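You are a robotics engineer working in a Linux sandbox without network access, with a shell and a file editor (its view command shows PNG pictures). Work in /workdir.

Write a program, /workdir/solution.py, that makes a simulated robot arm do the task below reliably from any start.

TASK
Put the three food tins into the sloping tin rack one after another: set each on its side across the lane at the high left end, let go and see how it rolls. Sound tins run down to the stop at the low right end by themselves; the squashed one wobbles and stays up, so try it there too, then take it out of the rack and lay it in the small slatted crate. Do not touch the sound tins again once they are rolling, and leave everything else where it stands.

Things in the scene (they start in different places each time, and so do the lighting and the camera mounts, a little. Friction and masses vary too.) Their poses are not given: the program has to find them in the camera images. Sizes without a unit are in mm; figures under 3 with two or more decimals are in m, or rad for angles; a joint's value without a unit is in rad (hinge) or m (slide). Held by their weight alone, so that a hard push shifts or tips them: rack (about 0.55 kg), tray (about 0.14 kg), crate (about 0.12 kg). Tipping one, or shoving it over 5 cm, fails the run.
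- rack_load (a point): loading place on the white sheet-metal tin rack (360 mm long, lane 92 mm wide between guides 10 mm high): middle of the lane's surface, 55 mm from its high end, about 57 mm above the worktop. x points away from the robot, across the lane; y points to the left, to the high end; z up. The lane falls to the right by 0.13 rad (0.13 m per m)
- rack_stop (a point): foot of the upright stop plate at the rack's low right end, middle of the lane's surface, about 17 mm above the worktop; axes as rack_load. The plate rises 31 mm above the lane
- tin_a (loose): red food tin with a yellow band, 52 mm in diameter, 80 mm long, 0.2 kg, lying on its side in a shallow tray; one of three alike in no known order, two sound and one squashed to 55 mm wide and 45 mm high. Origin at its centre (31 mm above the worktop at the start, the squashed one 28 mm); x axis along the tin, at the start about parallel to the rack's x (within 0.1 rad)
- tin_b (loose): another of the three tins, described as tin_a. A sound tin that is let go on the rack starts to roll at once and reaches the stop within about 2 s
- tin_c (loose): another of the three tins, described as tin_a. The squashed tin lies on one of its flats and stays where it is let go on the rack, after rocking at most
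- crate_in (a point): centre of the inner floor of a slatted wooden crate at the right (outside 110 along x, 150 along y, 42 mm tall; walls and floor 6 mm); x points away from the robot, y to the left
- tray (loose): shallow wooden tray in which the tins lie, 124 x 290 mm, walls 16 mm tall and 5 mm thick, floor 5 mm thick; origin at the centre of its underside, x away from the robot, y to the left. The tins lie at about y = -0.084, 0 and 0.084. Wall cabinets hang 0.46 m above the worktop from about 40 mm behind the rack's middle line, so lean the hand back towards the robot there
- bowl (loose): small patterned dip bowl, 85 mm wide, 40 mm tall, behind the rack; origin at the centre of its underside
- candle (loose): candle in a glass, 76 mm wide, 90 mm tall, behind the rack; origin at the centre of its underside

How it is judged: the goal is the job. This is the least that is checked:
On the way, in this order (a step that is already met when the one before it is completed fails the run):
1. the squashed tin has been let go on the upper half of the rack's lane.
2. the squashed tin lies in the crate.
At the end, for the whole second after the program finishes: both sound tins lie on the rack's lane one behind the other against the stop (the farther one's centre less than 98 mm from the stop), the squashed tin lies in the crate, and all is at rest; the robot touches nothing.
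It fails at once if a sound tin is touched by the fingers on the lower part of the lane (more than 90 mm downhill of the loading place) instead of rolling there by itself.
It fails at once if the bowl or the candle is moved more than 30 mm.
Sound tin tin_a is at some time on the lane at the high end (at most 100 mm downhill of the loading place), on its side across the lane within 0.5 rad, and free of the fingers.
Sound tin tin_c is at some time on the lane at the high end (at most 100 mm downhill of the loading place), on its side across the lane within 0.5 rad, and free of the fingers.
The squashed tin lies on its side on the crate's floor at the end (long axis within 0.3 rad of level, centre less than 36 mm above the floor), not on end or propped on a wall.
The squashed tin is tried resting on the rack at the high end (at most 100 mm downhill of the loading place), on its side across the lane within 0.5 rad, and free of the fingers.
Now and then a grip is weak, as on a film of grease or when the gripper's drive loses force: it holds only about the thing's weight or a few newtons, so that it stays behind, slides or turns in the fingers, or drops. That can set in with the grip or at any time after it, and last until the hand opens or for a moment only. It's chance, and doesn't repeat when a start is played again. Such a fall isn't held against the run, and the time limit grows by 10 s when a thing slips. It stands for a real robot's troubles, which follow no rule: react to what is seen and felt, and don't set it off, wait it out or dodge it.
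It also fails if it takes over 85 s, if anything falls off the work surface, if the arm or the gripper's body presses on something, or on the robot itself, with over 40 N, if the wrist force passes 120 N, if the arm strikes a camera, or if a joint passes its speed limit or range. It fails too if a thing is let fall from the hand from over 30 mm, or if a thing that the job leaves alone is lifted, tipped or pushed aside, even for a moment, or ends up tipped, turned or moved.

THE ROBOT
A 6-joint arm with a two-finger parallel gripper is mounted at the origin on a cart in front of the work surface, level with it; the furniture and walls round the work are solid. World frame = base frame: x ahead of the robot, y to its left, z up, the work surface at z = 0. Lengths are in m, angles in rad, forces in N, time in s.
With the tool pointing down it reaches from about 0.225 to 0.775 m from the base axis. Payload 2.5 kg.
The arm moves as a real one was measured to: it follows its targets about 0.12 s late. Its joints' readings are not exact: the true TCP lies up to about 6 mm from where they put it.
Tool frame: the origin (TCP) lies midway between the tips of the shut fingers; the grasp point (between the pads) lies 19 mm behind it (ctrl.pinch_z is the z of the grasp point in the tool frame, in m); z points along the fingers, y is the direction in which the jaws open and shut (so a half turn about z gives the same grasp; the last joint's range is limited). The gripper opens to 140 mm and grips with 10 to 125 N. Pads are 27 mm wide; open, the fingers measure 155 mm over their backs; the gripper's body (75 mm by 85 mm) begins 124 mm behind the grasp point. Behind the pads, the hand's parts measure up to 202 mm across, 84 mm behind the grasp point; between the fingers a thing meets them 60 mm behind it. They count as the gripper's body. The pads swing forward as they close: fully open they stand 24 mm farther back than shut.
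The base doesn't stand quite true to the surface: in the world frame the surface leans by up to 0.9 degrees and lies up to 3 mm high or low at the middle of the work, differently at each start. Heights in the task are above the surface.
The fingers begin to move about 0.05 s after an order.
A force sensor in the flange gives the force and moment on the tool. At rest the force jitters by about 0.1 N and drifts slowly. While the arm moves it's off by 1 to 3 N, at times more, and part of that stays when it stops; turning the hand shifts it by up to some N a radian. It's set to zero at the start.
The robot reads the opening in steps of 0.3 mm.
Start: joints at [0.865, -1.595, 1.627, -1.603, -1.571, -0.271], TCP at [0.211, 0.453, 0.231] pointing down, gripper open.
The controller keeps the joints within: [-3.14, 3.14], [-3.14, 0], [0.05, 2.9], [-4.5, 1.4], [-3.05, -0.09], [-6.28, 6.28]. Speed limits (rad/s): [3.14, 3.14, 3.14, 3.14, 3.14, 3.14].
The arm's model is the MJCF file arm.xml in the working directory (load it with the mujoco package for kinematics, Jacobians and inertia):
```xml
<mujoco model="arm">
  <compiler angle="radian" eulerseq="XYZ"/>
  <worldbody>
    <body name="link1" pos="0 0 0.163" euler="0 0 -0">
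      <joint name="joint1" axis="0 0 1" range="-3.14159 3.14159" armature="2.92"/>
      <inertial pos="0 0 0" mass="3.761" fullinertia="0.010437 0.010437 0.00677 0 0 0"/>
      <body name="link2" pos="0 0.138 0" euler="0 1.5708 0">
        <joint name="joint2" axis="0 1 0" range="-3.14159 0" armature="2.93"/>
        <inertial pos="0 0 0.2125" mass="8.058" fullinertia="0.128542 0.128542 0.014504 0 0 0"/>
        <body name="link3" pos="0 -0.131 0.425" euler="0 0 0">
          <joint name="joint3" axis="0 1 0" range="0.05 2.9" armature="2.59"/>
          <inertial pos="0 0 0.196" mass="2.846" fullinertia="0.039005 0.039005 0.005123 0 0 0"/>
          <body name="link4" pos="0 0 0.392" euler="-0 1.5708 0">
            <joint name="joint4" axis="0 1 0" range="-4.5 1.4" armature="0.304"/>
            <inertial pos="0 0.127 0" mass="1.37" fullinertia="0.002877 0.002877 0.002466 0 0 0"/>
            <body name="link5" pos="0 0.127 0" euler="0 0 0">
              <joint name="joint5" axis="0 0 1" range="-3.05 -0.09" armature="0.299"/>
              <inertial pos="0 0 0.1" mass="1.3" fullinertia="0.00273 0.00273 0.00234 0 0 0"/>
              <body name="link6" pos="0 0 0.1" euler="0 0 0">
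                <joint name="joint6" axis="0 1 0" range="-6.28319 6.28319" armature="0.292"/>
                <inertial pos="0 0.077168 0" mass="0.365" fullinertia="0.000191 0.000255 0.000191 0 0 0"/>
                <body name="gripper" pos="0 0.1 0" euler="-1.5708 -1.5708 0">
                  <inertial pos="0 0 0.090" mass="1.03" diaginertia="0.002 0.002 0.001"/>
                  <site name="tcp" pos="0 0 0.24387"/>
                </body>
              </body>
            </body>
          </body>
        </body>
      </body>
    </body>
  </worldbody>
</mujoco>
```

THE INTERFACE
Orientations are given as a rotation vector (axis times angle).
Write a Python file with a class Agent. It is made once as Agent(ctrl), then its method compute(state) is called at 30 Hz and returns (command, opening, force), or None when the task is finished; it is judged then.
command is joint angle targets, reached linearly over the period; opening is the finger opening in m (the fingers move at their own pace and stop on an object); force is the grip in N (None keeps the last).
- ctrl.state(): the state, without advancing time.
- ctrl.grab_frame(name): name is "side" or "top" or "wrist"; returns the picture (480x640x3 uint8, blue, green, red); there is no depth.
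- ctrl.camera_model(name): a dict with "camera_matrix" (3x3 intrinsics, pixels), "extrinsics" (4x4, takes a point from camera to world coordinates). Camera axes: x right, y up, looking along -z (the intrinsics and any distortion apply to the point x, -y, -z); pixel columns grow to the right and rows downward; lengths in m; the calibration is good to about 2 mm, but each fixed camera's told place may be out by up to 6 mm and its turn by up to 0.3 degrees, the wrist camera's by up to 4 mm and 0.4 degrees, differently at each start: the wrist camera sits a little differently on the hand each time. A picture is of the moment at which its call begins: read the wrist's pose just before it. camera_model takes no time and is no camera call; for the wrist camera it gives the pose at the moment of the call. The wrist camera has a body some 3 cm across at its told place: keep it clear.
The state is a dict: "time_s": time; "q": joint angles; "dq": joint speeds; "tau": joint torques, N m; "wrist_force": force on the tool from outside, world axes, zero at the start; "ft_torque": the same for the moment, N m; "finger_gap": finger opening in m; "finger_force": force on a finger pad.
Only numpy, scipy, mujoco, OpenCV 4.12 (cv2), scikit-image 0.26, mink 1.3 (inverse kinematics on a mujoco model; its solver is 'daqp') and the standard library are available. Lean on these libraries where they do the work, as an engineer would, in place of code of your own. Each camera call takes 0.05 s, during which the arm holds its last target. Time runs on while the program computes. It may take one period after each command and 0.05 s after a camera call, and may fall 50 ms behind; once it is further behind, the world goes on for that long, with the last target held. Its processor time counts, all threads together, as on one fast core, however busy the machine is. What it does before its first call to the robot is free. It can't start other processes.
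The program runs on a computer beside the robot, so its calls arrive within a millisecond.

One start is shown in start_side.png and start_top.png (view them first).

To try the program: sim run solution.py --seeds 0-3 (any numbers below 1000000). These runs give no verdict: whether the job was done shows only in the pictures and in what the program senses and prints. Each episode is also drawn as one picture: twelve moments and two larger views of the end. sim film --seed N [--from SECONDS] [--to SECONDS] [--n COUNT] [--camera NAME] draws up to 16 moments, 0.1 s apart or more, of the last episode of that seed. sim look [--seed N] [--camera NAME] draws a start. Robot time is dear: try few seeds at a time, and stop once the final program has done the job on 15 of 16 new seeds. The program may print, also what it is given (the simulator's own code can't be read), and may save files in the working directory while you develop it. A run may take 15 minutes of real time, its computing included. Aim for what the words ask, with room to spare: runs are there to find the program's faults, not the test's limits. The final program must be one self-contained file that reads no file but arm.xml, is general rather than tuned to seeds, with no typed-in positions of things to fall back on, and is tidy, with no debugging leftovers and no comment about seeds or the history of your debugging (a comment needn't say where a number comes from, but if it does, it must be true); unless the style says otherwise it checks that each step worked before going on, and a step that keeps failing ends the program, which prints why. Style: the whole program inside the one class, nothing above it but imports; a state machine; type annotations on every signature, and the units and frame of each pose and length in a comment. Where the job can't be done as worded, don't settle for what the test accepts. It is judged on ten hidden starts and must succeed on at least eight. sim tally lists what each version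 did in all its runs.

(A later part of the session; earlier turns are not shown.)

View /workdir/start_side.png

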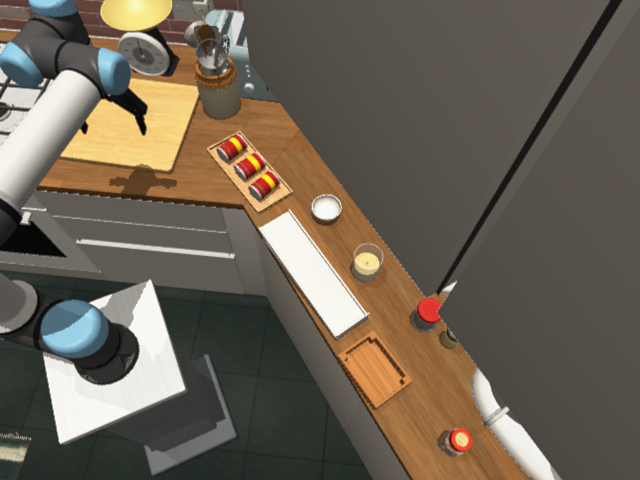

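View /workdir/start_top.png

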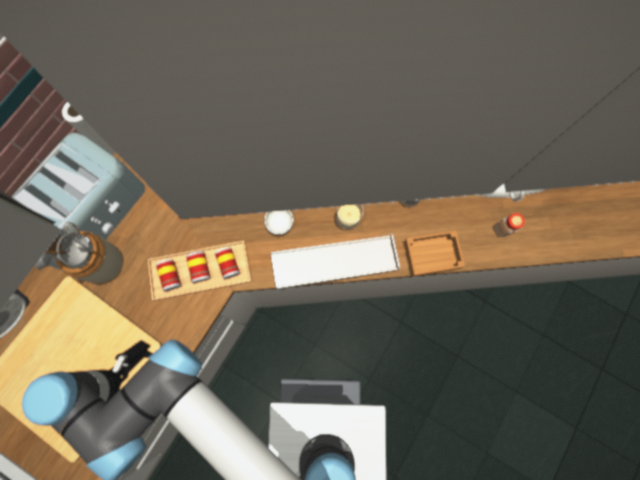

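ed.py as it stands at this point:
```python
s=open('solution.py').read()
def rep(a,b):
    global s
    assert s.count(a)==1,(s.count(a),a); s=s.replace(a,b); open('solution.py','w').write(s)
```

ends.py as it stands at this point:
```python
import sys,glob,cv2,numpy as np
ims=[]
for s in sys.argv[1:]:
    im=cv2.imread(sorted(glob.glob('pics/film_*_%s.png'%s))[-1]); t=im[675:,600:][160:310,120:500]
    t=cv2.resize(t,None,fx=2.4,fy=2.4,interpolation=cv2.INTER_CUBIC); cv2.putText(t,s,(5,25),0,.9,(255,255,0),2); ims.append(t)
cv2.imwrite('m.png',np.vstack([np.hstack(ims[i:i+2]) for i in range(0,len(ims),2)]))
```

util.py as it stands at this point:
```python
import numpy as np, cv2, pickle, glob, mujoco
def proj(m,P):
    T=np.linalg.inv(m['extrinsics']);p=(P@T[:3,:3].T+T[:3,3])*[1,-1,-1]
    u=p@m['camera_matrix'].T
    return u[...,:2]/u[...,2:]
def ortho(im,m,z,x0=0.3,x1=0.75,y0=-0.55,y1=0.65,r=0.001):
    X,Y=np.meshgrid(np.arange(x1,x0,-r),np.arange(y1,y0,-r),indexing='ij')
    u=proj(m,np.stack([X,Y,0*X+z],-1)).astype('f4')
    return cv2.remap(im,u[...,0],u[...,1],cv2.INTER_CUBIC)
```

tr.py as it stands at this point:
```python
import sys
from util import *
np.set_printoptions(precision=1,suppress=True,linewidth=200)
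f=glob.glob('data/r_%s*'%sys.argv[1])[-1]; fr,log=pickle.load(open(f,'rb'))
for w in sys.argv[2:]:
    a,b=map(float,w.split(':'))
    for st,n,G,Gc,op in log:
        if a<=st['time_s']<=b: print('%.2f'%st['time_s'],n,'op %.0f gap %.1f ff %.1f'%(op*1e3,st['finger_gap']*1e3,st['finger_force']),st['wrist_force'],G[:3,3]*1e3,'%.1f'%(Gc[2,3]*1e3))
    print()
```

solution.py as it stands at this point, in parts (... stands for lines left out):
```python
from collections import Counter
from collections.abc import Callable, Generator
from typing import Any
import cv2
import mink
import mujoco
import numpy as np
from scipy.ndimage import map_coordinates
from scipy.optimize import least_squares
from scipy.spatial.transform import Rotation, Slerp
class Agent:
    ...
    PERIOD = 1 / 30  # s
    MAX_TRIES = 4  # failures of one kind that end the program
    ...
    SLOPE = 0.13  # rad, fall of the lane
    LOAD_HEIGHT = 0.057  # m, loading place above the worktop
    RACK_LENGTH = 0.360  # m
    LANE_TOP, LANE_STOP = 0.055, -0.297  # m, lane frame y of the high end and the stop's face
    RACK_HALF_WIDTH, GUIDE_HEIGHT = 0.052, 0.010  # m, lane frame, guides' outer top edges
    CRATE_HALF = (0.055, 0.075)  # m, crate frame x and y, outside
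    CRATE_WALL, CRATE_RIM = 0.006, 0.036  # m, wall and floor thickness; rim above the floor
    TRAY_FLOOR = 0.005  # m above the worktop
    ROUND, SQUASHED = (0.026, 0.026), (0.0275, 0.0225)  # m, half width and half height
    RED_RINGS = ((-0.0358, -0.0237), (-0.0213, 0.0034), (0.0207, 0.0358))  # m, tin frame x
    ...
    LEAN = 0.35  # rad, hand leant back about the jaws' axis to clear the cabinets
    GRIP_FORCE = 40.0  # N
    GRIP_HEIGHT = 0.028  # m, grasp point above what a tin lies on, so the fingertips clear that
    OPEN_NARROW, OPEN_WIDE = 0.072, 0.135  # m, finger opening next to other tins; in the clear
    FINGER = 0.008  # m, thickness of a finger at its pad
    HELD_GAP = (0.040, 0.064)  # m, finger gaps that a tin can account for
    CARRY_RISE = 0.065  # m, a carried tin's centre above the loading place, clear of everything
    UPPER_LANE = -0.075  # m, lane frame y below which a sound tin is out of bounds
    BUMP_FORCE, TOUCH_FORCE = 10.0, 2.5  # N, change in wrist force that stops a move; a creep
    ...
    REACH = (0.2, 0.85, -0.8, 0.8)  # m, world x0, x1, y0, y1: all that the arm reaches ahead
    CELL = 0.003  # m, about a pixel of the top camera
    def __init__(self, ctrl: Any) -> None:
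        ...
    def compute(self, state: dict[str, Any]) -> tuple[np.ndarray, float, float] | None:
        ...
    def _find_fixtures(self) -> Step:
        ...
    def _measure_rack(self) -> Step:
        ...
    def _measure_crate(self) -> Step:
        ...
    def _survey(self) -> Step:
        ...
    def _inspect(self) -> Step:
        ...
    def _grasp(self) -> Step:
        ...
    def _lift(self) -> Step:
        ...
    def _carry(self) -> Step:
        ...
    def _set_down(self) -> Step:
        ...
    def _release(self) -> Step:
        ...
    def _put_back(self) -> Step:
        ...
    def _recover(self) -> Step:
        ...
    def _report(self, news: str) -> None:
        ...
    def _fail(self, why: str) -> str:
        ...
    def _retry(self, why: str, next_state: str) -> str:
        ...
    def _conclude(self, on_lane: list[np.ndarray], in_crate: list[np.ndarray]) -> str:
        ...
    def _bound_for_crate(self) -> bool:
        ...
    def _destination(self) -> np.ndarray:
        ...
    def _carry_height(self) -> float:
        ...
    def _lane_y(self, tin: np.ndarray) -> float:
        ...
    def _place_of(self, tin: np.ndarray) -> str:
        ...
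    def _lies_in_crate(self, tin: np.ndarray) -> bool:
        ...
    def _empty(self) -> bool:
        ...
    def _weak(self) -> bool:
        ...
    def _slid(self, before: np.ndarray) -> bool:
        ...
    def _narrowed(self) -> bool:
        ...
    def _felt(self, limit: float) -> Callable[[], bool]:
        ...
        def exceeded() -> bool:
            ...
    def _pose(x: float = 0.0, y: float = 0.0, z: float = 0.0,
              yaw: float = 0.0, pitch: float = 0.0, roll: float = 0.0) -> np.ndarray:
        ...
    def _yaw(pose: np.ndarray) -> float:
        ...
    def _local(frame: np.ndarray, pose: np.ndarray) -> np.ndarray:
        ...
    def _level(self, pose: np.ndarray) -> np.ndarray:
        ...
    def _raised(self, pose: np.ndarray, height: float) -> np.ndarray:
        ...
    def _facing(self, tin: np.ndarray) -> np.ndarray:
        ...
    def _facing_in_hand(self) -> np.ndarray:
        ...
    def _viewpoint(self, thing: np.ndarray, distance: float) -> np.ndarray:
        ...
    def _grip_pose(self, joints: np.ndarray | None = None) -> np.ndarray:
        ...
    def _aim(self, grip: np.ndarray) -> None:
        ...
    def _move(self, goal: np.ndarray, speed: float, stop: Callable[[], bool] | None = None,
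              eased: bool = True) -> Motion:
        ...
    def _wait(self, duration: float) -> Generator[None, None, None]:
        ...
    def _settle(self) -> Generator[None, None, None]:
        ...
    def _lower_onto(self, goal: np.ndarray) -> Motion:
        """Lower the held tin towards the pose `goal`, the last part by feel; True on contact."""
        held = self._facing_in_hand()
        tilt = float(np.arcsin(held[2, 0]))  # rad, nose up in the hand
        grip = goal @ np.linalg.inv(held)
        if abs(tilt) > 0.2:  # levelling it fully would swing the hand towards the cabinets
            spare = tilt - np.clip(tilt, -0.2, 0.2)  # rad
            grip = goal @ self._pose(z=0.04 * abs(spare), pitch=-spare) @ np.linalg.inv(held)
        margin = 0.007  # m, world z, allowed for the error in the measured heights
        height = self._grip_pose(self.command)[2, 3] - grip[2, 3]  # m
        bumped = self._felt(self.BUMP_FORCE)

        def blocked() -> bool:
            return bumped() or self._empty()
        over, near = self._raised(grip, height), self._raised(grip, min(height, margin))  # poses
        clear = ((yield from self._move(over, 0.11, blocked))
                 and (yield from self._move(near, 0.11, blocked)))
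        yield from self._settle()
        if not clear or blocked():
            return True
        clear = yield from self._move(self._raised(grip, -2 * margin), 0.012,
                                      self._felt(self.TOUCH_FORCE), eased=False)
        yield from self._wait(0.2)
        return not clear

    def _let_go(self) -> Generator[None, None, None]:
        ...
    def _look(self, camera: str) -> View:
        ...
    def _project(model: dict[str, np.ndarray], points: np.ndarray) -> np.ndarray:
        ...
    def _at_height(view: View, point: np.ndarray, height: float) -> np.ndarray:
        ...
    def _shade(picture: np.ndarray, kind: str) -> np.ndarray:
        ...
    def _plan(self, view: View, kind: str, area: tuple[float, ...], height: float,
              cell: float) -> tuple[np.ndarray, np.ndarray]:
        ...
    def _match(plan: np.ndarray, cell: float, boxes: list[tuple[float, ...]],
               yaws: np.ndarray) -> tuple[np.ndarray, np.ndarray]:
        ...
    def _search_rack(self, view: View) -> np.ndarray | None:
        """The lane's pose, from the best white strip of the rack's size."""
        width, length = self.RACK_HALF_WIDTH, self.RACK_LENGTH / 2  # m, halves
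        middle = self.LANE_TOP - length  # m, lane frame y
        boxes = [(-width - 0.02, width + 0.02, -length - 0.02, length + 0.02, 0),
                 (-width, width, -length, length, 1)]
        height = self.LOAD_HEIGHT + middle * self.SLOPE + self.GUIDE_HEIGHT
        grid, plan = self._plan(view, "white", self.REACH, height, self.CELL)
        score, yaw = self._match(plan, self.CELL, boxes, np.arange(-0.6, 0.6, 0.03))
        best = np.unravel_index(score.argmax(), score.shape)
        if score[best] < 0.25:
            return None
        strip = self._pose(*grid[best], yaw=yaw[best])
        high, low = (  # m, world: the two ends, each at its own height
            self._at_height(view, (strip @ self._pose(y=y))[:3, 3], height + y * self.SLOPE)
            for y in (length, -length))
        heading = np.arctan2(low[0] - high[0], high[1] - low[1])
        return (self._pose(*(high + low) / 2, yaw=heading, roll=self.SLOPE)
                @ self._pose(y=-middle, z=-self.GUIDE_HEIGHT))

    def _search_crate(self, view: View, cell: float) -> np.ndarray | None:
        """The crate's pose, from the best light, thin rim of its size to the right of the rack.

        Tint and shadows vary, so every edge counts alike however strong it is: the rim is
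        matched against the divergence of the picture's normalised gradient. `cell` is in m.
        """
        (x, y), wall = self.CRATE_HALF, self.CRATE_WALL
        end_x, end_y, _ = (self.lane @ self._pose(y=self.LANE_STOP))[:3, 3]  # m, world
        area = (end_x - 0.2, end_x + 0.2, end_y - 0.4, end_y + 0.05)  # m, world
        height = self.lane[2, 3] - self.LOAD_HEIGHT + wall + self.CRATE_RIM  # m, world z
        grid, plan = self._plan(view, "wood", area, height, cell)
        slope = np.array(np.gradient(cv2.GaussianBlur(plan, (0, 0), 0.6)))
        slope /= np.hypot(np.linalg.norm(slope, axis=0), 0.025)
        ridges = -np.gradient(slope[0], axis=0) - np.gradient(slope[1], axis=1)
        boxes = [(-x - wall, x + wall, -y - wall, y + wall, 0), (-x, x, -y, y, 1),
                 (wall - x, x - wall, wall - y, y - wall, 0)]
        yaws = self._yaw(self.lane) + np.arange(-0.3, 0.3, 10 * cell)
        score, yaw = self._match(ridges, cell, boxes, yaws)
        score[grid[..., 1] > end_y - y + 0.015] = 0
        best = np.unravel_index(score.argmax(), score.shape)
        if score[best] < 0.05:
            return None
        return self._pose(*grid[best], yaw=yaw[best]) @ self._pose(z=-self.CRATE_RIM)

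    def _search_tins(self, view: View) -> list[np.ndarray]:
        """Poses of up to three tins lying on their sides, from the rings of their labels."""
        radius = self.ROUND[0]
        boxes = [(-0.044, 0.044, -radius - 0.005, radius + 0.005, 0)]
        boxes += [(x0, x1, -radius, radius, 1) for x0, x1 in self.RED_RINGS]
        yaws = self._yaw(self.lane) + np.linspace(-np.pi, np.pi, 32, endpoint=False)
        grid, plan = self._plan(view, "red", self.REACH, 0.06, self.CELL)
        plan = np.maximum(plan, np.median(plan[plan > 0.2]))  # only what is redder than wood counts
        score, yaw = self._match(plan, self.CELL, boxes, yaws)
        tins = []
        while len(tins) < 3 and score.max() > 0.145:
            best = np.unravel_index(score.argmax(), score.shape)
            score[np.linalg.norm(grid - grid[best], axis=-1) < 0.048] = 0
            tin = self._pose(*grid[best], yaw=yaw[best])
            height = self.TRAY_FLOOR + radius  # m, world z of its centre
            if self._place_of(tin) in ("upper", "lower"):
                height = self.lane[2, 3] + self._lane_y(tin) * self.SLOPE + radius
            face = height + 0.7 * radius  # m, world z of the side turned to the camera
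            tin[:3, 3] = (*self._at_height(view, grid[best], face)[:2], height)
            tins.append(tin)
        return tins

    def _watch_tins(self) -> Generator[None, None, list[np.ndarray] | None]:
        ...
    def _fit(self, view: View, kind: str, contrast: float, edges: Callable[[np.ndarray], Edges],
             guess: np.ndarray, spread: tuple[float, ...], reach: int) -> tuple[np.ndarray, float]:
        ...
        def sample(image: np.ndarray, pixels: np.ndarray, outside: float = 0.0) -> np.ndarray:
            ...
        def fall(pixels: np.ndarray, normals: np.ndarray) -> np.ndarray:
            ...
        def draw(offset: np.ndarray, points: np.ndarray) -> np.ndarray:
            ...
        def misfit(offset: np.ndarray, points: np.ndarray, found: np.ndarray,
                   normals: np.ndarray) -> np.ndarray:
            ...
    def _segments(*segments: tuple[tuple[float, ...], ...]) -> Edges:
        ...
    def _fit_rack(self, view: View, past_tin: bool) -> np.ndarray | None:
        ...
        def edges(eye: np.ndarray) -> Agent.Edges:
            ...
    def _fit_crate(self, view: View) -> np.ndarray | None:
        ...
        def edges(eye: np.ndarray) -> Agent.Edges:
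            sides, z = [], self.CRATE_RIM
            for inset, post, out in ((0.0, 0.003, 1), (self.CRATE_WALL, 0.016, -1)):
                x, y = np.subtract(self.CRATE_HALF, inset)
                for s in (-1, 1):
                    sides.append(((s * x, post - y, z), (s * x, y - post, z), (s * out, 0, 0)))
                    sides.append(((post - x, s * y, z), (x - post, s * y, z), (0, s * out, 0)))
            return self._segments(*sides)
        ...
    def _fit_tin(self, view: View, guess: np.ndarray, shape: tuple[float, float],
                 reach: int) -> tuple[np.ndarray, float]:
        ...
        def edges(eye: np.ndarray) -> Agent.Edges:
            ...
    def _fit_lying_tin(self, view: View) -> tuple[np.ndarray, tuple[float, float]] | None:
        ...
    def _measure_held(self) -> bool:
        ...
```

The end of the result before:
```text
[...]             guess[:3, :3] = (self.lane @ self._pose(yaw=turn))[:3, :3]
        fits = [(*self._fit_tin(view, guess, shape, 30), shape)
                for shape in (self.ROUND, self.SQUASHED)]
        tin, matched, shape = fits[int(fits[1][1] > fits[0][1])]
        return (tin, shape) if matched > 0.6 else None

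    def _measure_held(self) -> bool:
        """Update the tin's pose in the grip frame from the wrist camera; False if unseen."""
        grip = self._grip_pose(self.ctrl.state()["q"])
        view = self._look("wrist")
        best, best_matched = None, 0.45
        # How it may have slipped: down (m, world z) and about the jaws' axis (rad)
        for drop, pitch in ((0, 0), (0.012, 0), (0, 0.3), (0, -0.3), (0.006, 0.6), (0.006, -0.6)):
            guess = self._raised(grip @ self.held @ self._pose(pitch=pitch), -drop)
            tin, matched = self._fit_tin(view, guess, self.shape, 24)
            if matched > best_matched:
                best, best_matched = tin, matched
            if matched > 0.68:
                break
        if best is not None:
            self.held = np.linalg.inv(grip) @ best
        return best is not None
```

```bash
cd /workdir; python - <<'E'
from ed import rep
rep("if score[best] < 0.05:","if score[best] < 0.2:")
rep('''        height = self.LOAD_HEIGHT + middle * self.SLOPE + self.GUIDE_HEIGHT
''','''        height = self.LOAD_HEIGHT + middle * self.SLOPE + self.GUIDE_HEIGHT  # m, world z
''')
rep("(x, y), wall = self.CRATE_HALF, self.CRATE_WALL\n","(x, y), wall = self.CRATE_HALF, self.CRATE_WALL  # m, crate frame\n")
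rep("radius = self.ROUND[0]\n","radius = self.ROUND[0]  # m\n")
rep("axis=-1) < 0.048] = 0","axis=-1) < 0.048] = 0  # m: tins don't overlap")
rep("sides, z = [], self.CRATE_RIM\n","sides, z = [], self.CRATE_RIM  # m, crate frame; the corner posts are left out\n")
rep("held = self._facing_in_hand()\n","held = self._facing_in_hand()  # pose, grip frame\n")
E
awk 'length>100{print FILENAME": "FNR": "length}' solution.py; md5sum solution.py; sim run solution.py --seeds 300-303 | grep -v drawn; sim run solution.py --seeds 304-307 | grep -v drawn; python ends.py 300 301 302 303 304 305 306 307
```

View /workdir/m.png

```text
67f8f9bf2fc4d746bcfa278f3b3ddd3b  solution.py
seed 300: ran (53.55 s, 1.67 s of it while the program computed)
  peaks (forces smoothed over 0.04 s; joint_speed as a share of its limit): {'wrist_N': 6.38, 'joint_speed': 0.41}
  printed:
     16.3 s  the tin rolled
     27.3 s  the tin rolled
     38.8 s  the tin stayed up
     50.1 s  the squashed tin lies in the crate
     52.1 s  done: the second sound tin lies 80 mm from the stop
seed 301: ran (63.93 s, 3.23 s of it while the program computed)
  peaks (forces smoothed over 0.04 s; joint_speed as a share of its limit): {'wrist_N': 18.37, 'joint_speed': 0.43}
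  printed:
     16.7 s  the tin rolled
     27.9 s  the tin rolled
     32.8 s  the grip is weak or the tin slides in it
     49.0 s  the tin stayed up
     60.5 s  the squashed tin lies in the crate
     62.5 s  done: the second sound tin lies 77 mm from the stop
seed 302: ran (54.27 s, 1.75 s of it while the program computed)
  peaks (forces smoothed over 0.04 s; joint_speed as a share of its limit): {'wrist_N': 7.47, 'joint_speed': 0.39}
  printed:
     16.5 s  the tin stayed up
     28.0 s  the squashed tin lies in the crate
     41.2 s  the tin rolled
     52.8 s  the tin rolled
     52.8 s  done: the second sound tin lies 78 mm from the stop
seed 303: ran (54.44 s, 1.72 s of it while the program computed)
  peaks (forces smoothed over 0.04 s; joint_speed as a share of its limit): {'wrist_N': 6.7, 'joint_speed': 0.41}
  printed:
     16.6 s  the tin rolled
     27.7 s  the tin stayed up
     39.2 s  the squashed tin lies in the crate
     53.0 s  the tin rolled
     53.0 s  done: the second sound tin lies 73 mm from the stop
4 run
seed 304: ran (52.93 s, 1.71 s of it while the program computed)
  peaks (forces smoothed over 0.04 s; joint_speed as a share of its limit): {'wrist_N': 6.0, 'joint_speed': 0.4}
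  printed:
     15.9 s  the tin stayed up
     27.4 s  the squashed tin lies in the crate
     40.2 s  the tin rolled
     51.5 s  the tin rolled
     51.5 s  done: the second sound tin lies 78 mm from the stop
seed 305: ran (53.73 s, 1.74 s of it while the program computed)
  peaks (forces smoothed over 0.04 s; joint_speed as a share of its limit): {'wrist_N': 6.52, 'joint_speed': 0.4}
  printed:
     16.4 s  the tin rolled
     27.3 s  the tin rolled
     38.8 s  the tin stayed up
     50.2 s  the squashed tin lies in the crate
     52.2 s  done: the second sound tin lies 76 mm from the stop
seed 306: ran (53.91 s, 1.76 s of it while the program computed)
  peaks (forces smoothed over 0.04 s; joint_speed as a share of its limit): {'wrist_N': 5.04, 'joint_speed': 0.42}
  printed:
     16.4 s  the tin rolled
     27.4 s  the tin rolled
     39.0 s  the tin stayed up
     50.5 s  the squashed tin lies in the crate
     52.4 s  done: the second sound tin lies 80 mm from the stop
seed 307: ran (54.02 s, 1.73 s of it while the program computed)
  peaks (forces smoothed over 0.04 s; joint_speed as a share of its limit): {'wrist_N': 5.03, 'joint_speed': 0.4}
  printed:
     16.5 s  the tin rolled
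     27.6 s  the tin rolled
     38.9 s  the tin stayed up
     50.5 s  the squashed tin lies in the crate
     52.5 s  done: the second sound tin lies 84 mm from the stop
4 run
```

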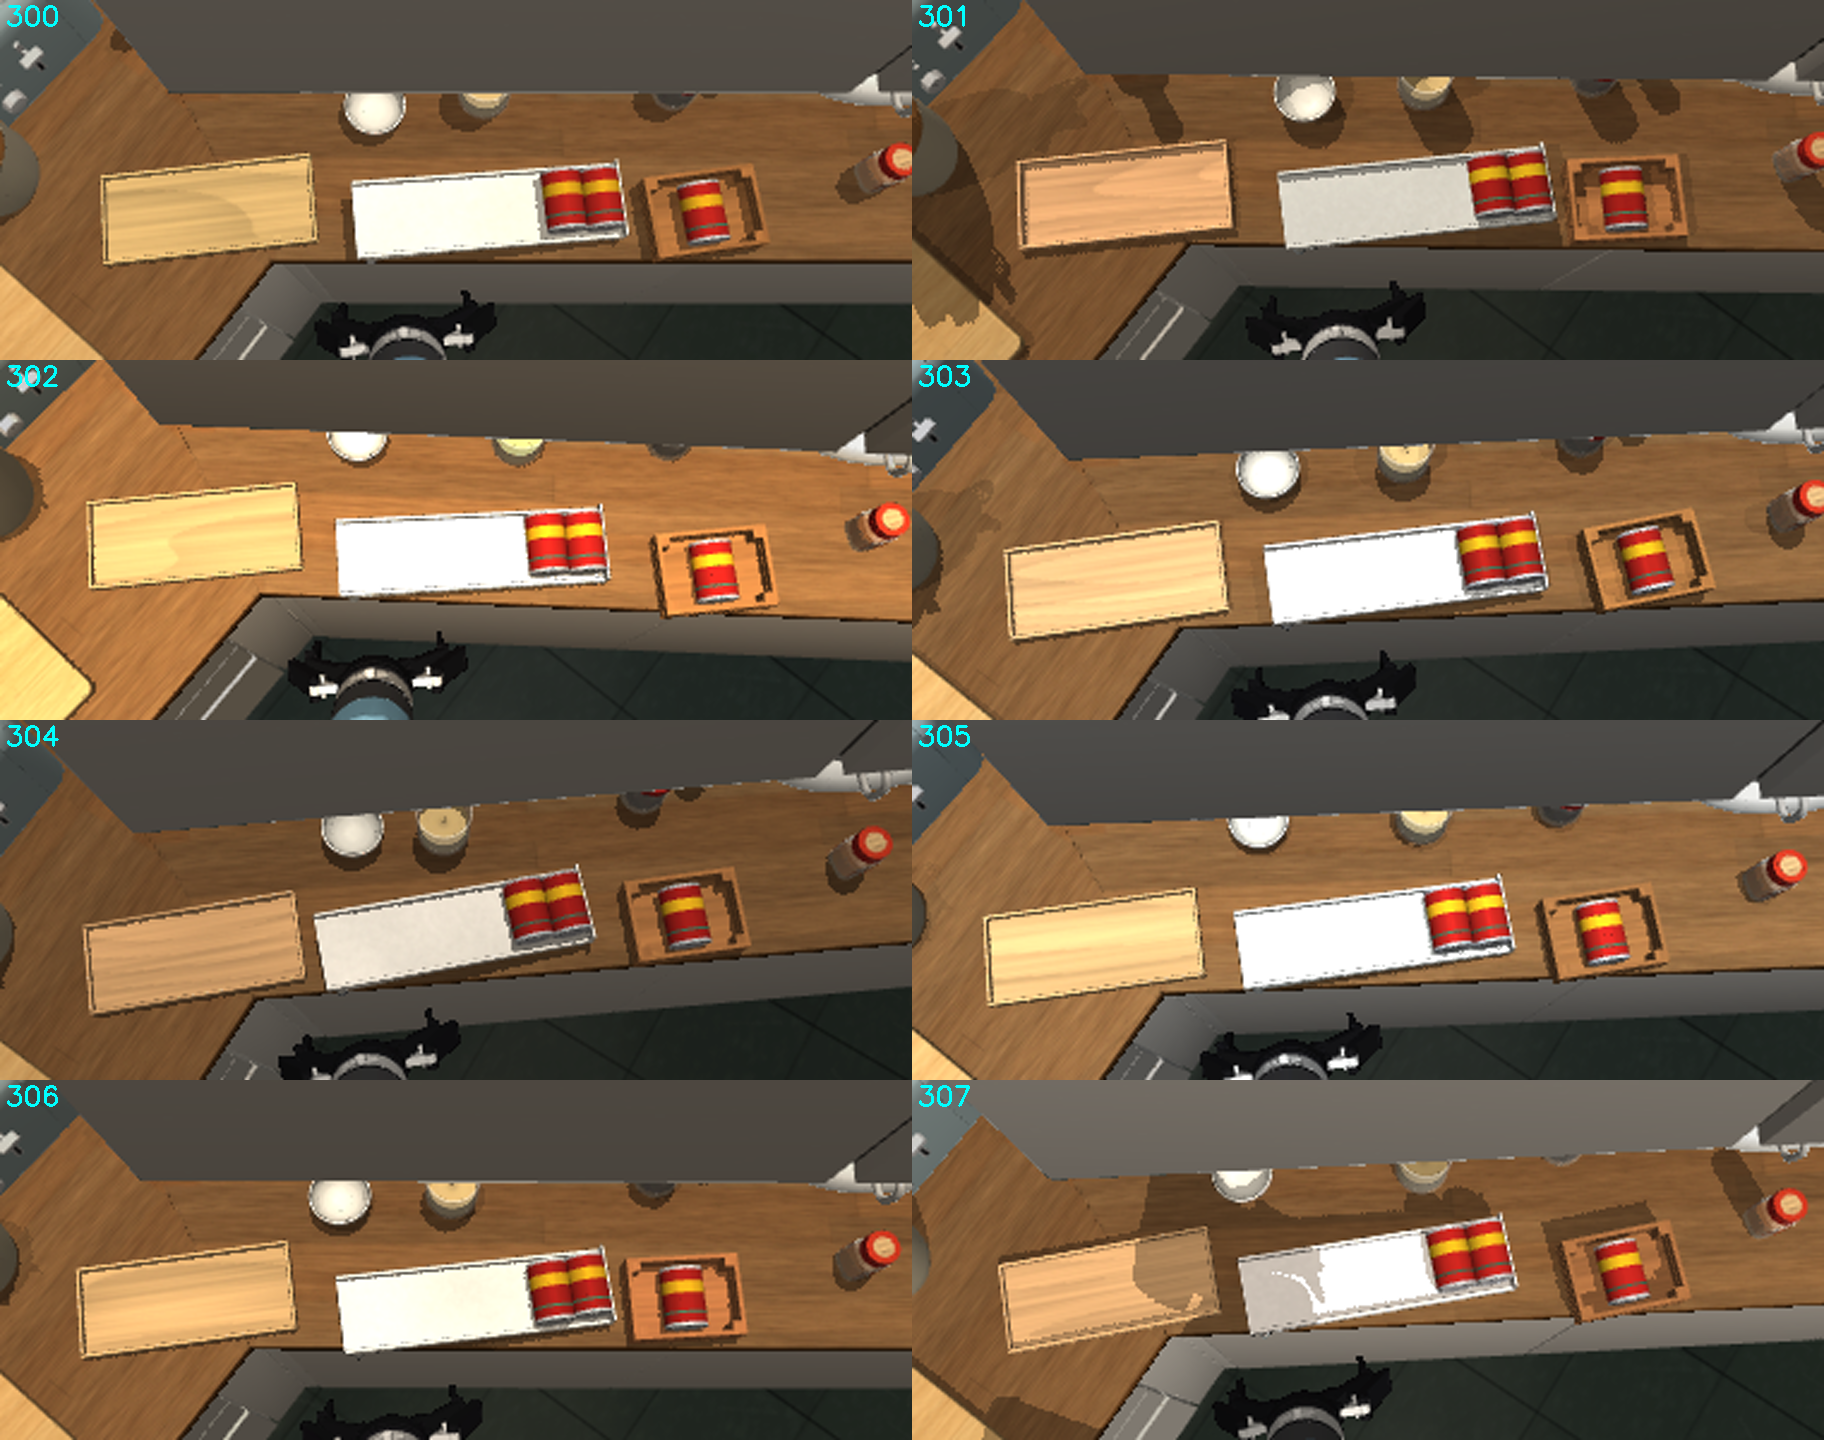

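```bash
cd /workdir; sim film --seed 301 --from 31 --to 43 --n 16 --camera wrist; cp $(ls -t pics/part_* | head -1) m2.png; sim run solution.py --seeds 308-311 | grep -v drawn; sim run solution.py --seeds 312-315 | grep -v drawn; python ends.py 308 309 310 311 312 313 314 315
```

View /workdir/m2.png

View /workdir/m.png

```text
picture: /workdir/pics/part_1_301.png
seed 308: ran (63.59 s, 1.99 s of it while the program computed)
  peaks (forces smoothed over 0.04 s; joint_speed as a share of its limit): {'wrist_N': 7.18, 'joint_speed': 0.41}
  printed:
     16.7 s  the tin rolled
     20.9 s  the grip is weak or the tin slides in it
     36.7 s  the tin stayed up
     48.3 s  the squashed tin lies in the crate
     62.1 s  the tin rolled
     62.1 s  done: the second sound tin lies 77 mm from the stop
seed 309: ran (53.22 s, 1.77 s of it while the program computed)
  peaks (forces smoothed over 0.04 s; joint_speed as a share of its limit): {'wrist_N': 4.78, 'joint_speed': 0.42}
  printed:
     16.3 s  the tin rolled
     27.3 s  the tin rolled
     38.7 s  the tin stayed up
     49.9 s  the squashed tin lies in the crate
     51.7 s  done: the second sound tin lies 82 mm from the stop
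seed 310: ran (54.05 s, 1.73 s of it while the program computed)
  peaks (forces smoothed over 0.04 s; joint_speed as a share of its limit): {'wrist_N': 5.13, 'joint_speed': 0.4}
  printed:
     16.5 s  the tin rolled
     27.5 s  the tin rolled
     39.0 s  the tin stayed up
     50.5 s  the squashed tin lies in the crate
     52.6 s  done: the second sound tin lies 75 mm from the stop
seed 311: ran (54.03 s, 1.72 s of it while the program computed)
  peaks (forces smoothed over 0.04 s; joint_speed as a share of its limit): {'wrist_N': 5.78, 'joint_speed': 0.4}
  printed:
     16.2 s  the tin stayed up
     27.8 s  the squashed tin lies in the crate
     40.9 s  the tin rolled
     52.6 s  the tin rolled
     52.6 s  done: the second sound tin lies 69 mm from the stop
4 run
seed 312: ran (54.47 s, 1.72 s of it while the program computed)
  peaks (forces smoothed over 0.04 s; joint_speed as a share of its limit): {'wrist_N': 6.04, 'joint_speed': 0.41}
  printed:
     16.6 s  the tin rolled
     27.8 s  the tin stayed up
     39.1 s  the squashed tin lies in the crate
     53.0 s  the tin rolled
     53.0 s  done: the second sound tin lies 73 mm from the stop
seed 313: ran (61.9 s, 2.03 s of it while the program computed)
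  peaks (forces smoothed over 0.04 s; joint_speed as a share of its limit): {'wrist_N': 6.35, 'joint_speed': 0.41}
  printed:
     16.7 s  the tin rolled
     27.9 s  the tin rolled
     39.6 s  the tin stayed up
     43.1 s  the grip is weak or the tin slides in it
     58.4 s  the squashed tin lies in the crate
     60.4 s  done: the second sound tin lies 82 mm from the stop
seed 314: ran (75.22 s, 2.2 s of it while the program computed)
  peaks (forces smoothed over 0.04 s; joint_speed as a share of its limit): {'wrist_N': 7.56, 'joint_speed': 0.41}
  printed:
     16.5 s  the tin rolled
     21.9 s  the grip is weak or the tin slides in it
     32.4 s  the grip is weak or the tin slides in it
     48.6 s  the tin stayed up
     60.2 s  the squashed tin lies in the crate
     73.7 s  the tin rolled
     73.7 s  done: the second sound tin lies 77 mm from the stop
seed 315: ran (53.38 s, 1.73 s of it while the program computed)
  peaks (forces smoothed over 0.04 s; joint_speed as a share of its limit): {'wrist_N': 6.2, 'joint_speed': 0.4}
  printed:
     16.2 s  the tin stayed up
     27.5 s  the squashed tin lies in the crate
     40.5 s  the tin rolled
     51.9 s  the tin rolled
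     51.9 s  done: the second sound tin lies 73 mm from the stop
4 run
```

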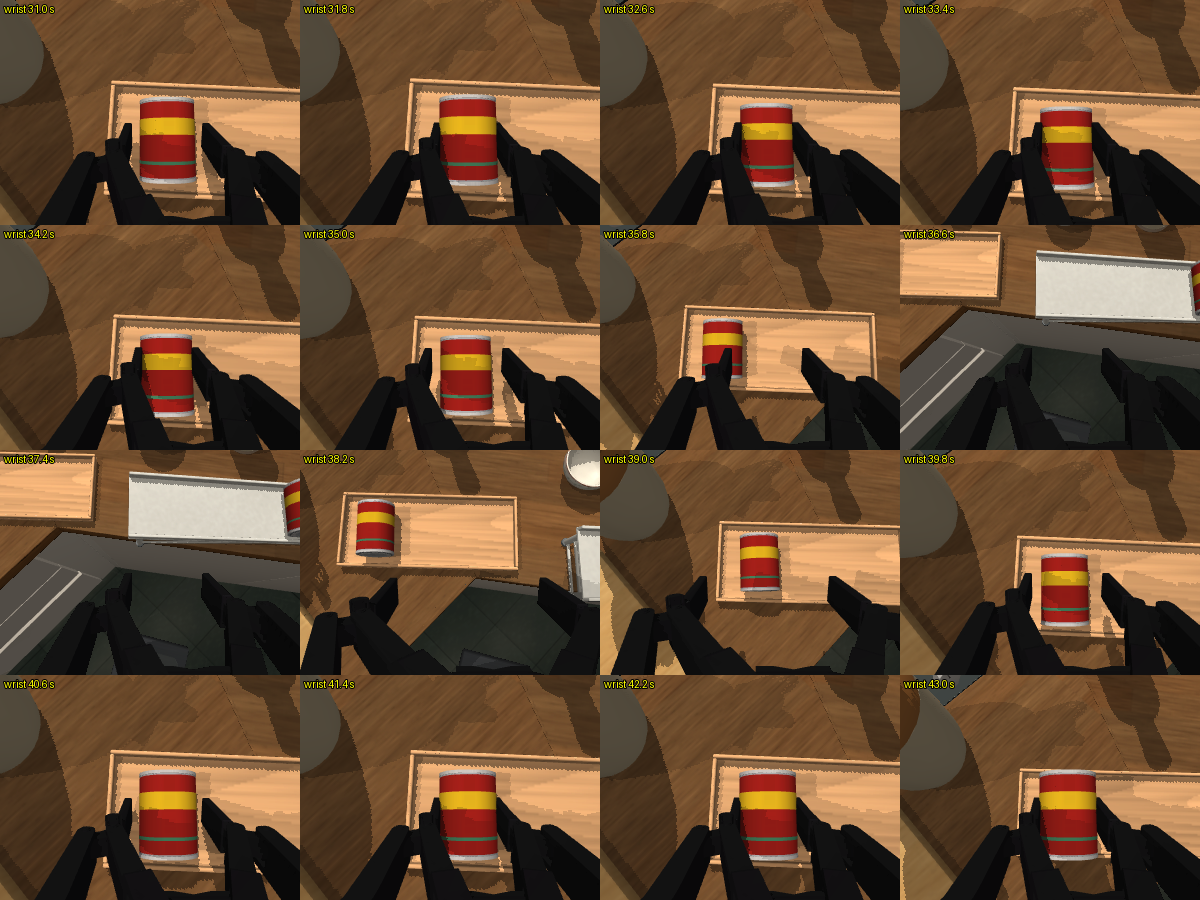

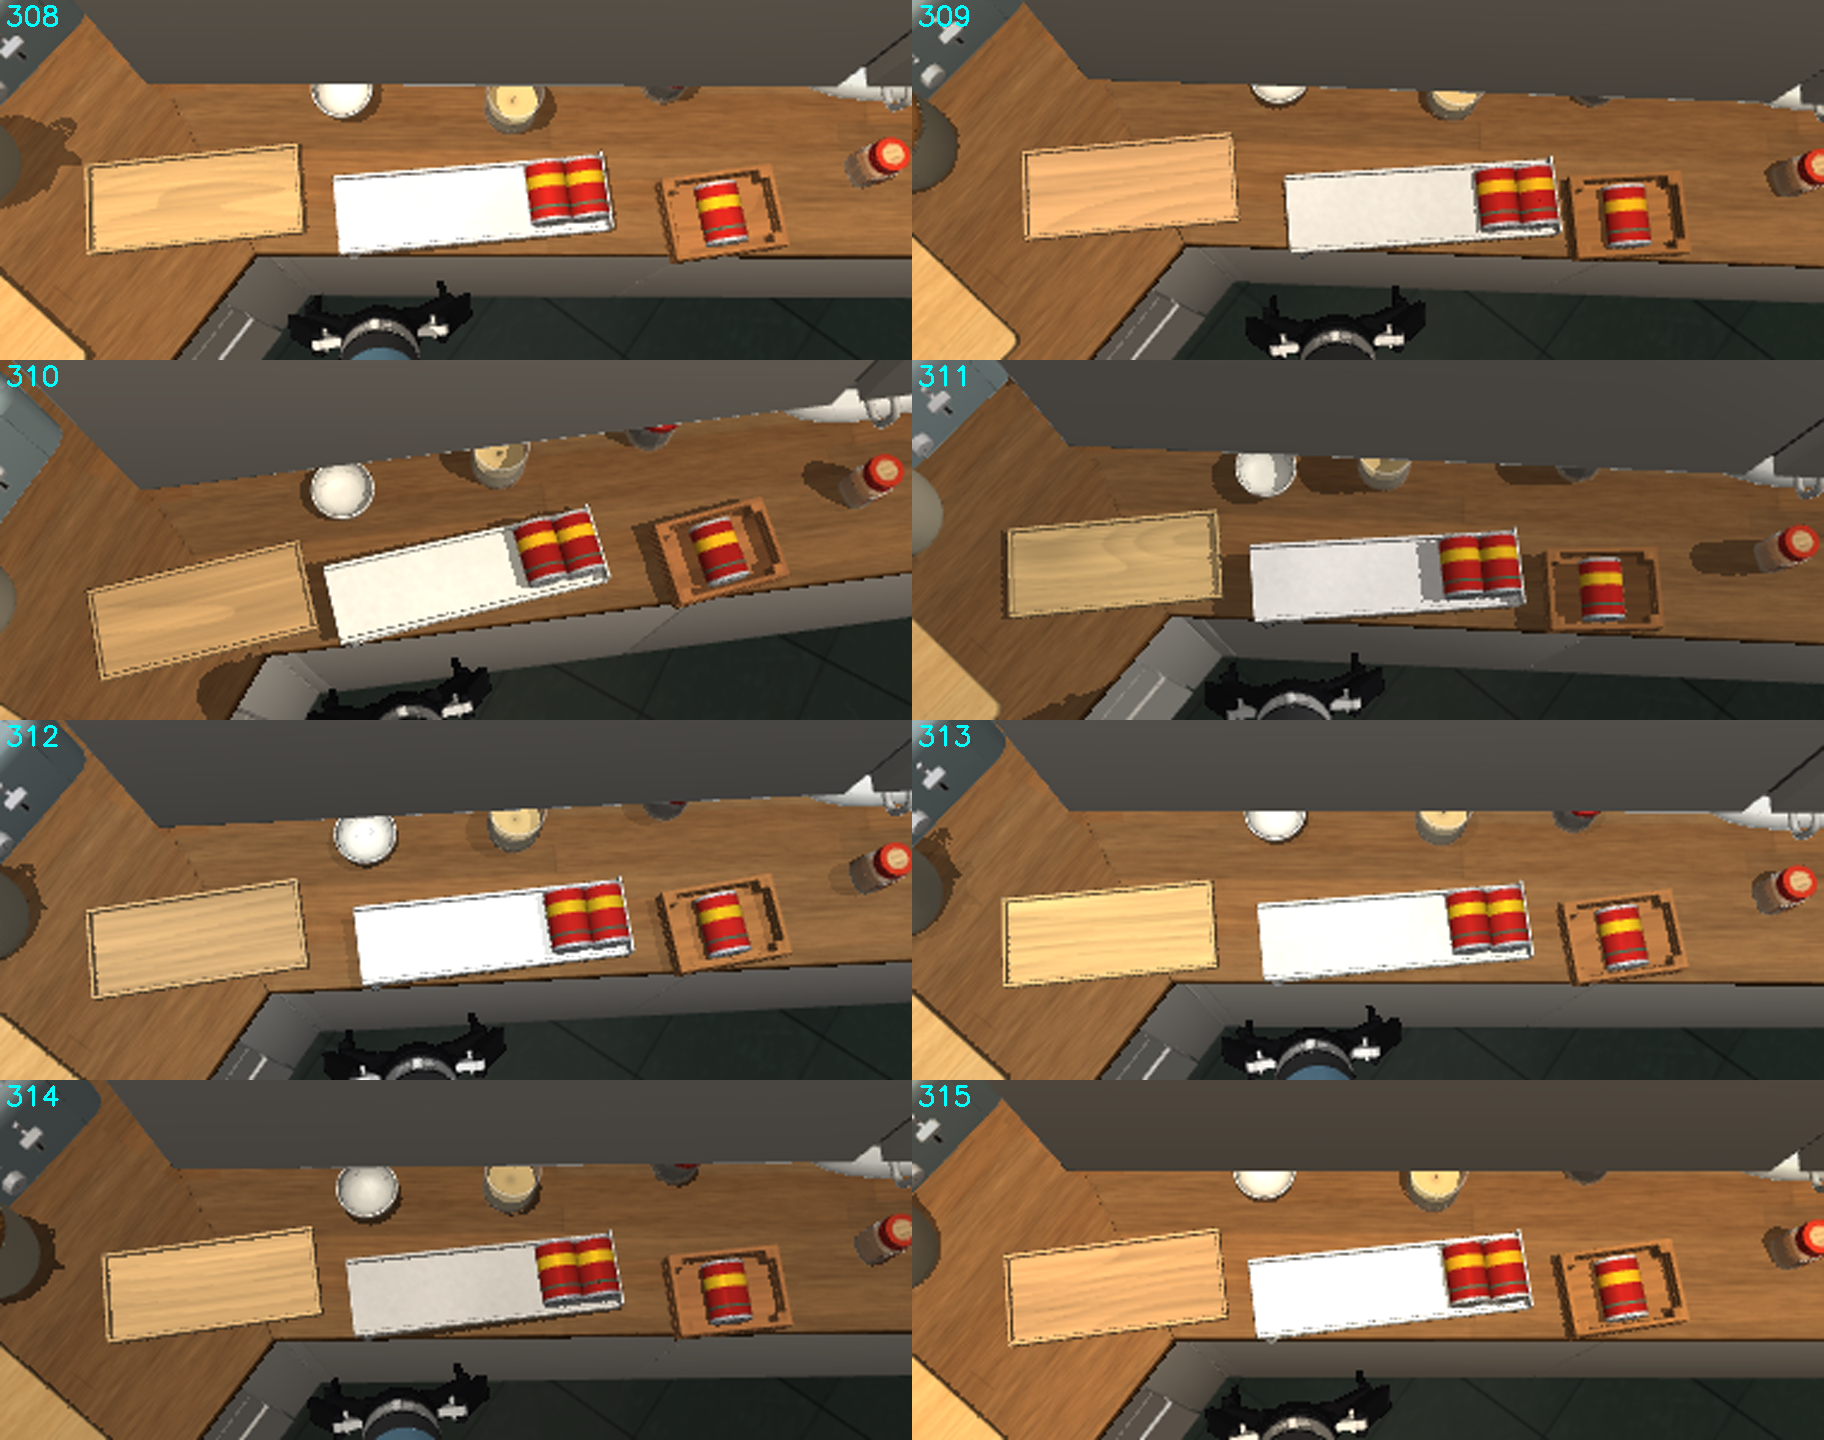

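```bash
cd /workdir; md5sum solution.py; sim tally solution.py | tail -30; mkdir -p /tmp/scratch; mv cr data old dev*.py ed.py ends.py fv.py inj.py log_* m.png m2.png probe*.py t[0-9]*.py tr.py util.py v1.py __pycache__ /tmp/scratch/; ls; grep -n -i -E "seed|debug|lambda|open\(" solution.py
```

```text
67f8f9bf2fc4d746bcfa278f3b3ddd3b  solution.py
version 1, probe.py: 1 runs, on seeds 0; peak wrist force 0 N, highest fall 0 mm, largest shift of a thing to be left alone 0 mm
version 2, probe.py: 7 runs, on seeds 1-7; peak wrist force 0 N, highest fall 0 mm, largest shift of a thing to be left alone 0 mm
version 3, probe2.py: 1 runs, on seeds 0; peak wrist force 15 N, highest fall 0 mm, largest shift of a thing to be left alone 5 mm
version 4, dev.py: 1 runs, on seeds 0; peak wrist force 6 N, highest fall 0 mm, largest shift of a thing to be left alone 0 mm
version 5, dev.py: 4 runs, on seeds 1-4; peak wrist force 7 N, highest fall 0 mm, largest shift of a thing to be left alone 0 mm
version 6, dev_a.py: 1 runs, on seeds 5; peak wrist force 17 N, highest fall 63 mm, largest shift of a thing to be left alone 1 mm
version 7, dev_b.py: 1 runs, on seeds 6; peak wrist force 6 N, highest fall 49 mm, largest shift of a thing to be left alone 0 mm
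version 8, solution.py: 16 runs, on seeds 100-115; peak wrist force 22 N, highest fall 0 mm, largest shift of a thing to be left alone 9 mm
version 9, probe3.py: 12 runs, on seeds 109-111,205-206,211,217,224,233-234,238,241; peak wrist force 2 N, highest fall 0 mm, largest shift of a thing to be left alone 0 mm
version 10, dev.py: 5 runs, on seeds 109-110,114,224,234; peak wrist force 16 N, highest fall 0 mm, largest shift of a thing to be left alone 10 mm
version 11, solution.py as it stands: 16 runs, on seeds 300-315; peak wrist force 18 N, highest fall 0 mm, largest shift of a thing to be left alone 0 mm
arm.xml
pics
solution.py
start_side.png
start_top.png
mv: cannot stat '__pycache__': No such file or directory
```

```bash
cd /tmp/scratch; python -c "
from util import *
rows=[]
for f in sorted(glob.glob('data/r_*')):
    fr,log=pickle.load(open(f,'rb')); tops=[x for x in fr if x[2]=='top']
    a=tops[0][3][0][190:310,130:530].astype(int); b=tops[-1][3][0][190:310,130:530].astype(int)
    d=cv2.resize(np.clip(128+(b-a)*2,0,255).astype('u1'),None,fx=2.4,fy=2.4); cv2.putText(d,f[5:11],(5,20),0,.7,(255,255,0),2); rows.append(d)
cv2.imwrite('m.png',np.vstack(rows))"; python tr.py 5349 8.95:9.4
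```

View /tmp/scratch/m.png

```text
8.97 grasp op 72 gap 72.1 ff 0.1 [-0.9 -1.2  0. ] [544.  281.8  22.4] 22.0
9.01 grasp op 72 gap 72.1 ff 0.4 [-1.3 -1.5  0.6] [544.  281.8  22.2] 22.0
9.04 grasp op 0 gap 72.1 ff 0.7 [-1.7 -1.4  1.2] [544.1 281.8  22.1] 22.0
9.07 grasp op 0 gap 72.1 ff 0.8 [-1.6 -1.6  1.4] [544.1 281.8  22.1] 22.0
9.11 grasp op 0 gap 69.7 ff 3.2 [-0.9 -8.2  5.6] [544.2 281.7  22.1] 22.0
9.14 grasp op 0 gap 62.3 ff 11.8 [-0.3 -8.3 13.9] [544.8 281.4  22.7] 22.0
9.18 grasp op 0 gap 54.3 ff 30.2 [ -0.8 -15.1  20.7] [545.5 281.3  23.4] 22.0
9.21 grasp op 0 gap 53.8 ff 46.3 [-0.3 -6.8 13.2] [545.6 281.4  23.7] 22.0
9.24 grasp op 0 gap 53.8 ff 46.2 [-0.5 -6.1 13.3] [545.6 281.4  23.7] 22.0
9.28 grasp op 0 gap 53.8 ff 46.2 [-0.5 -6.1 13.2] [545.6 281.4  23.7] 22.0
9.31 grasp op 0 gap 53.8 ff 46.2 [-0.5 -6.3 12.9] [545.6 281.4  23.7] 22.0
9.34 grasp op 0 gap 53.8 ff 46.2 [-0.4 -6.1 13.1] [545.6 281.3  23.7] 22.0
9.38 grasp op 0 gap 53.8 ff 46.2 [-0.4 -6.  13. ] [545.6 281.3  23.7] 22.0
```

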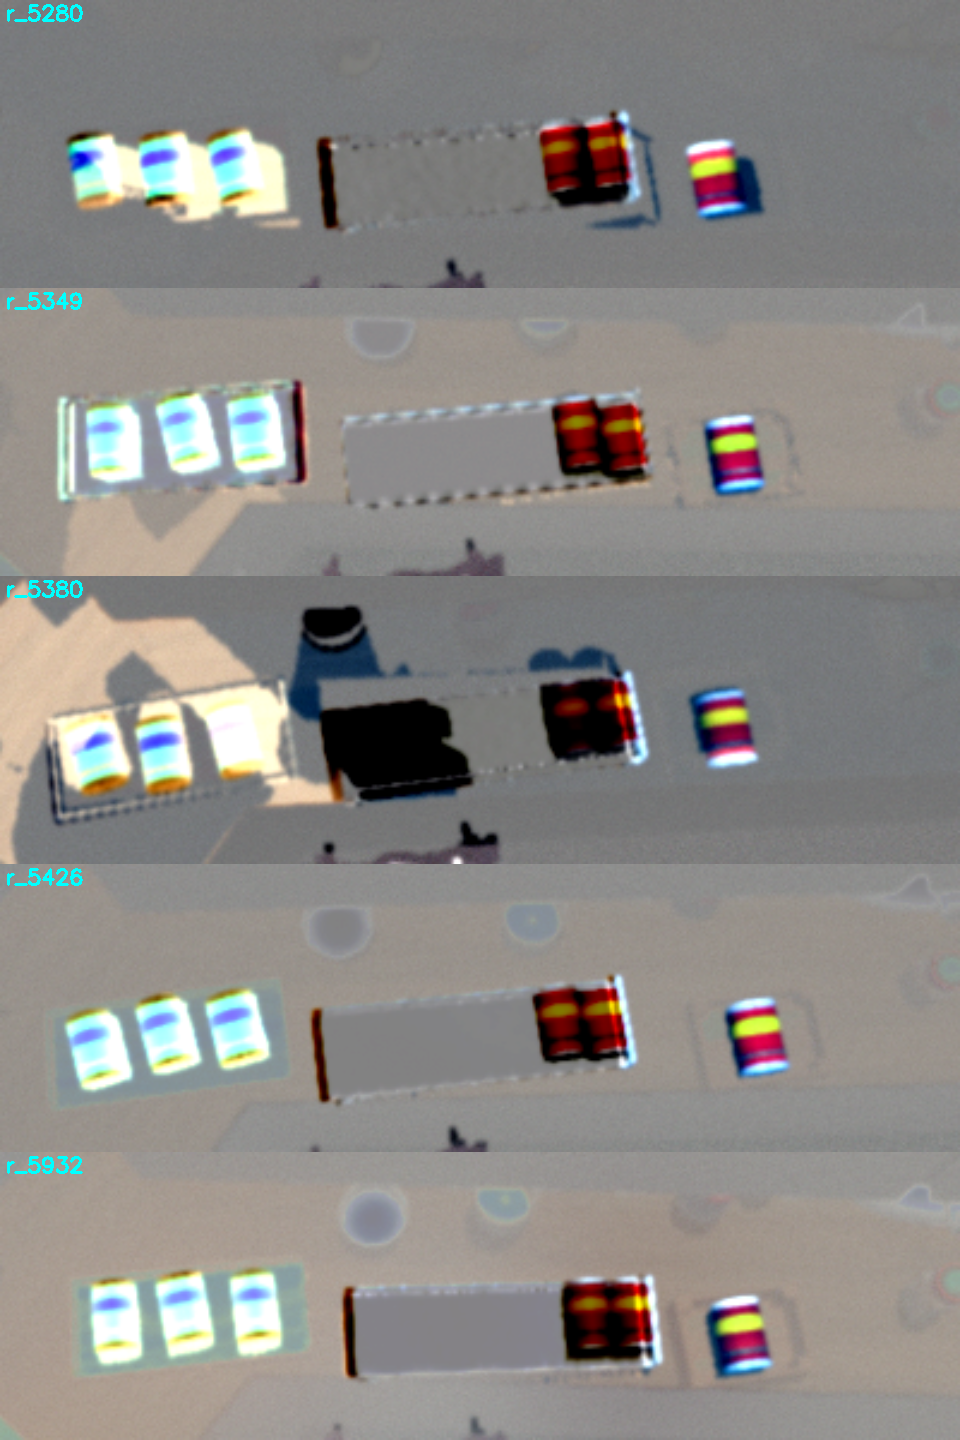

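```bash
cd /workdir; sim run solution.py --seeds 114; sim tally solution.py | tail -1
```

```text
seed 114: ran (54.83 s, 1.75 s of it while the program computed)
  peaks (forces smoothed over 0.04 s; joint_speed as a share of its limit): {'wrist_N': 8.76, 'joint_speed': 0.43}
  printed:
     16.6 s  the tin stayed up
     28.0 s  the squashed tin lies in the crate
     41.4 s  the tin rolled
     53.4 s  the tin rolled
     53.4 s  done: the second sound tin lies 74 mm from the stop
seed 114 drawn, picture: /workdir/pics/film_66_114.png
1 run
version 11, solution.py as it stands: 17 runs, on seeds 114,300-315; peak wrist force 18 N, highest fall 0 mm, largest shift of a thing to be left alone 2 mm
```

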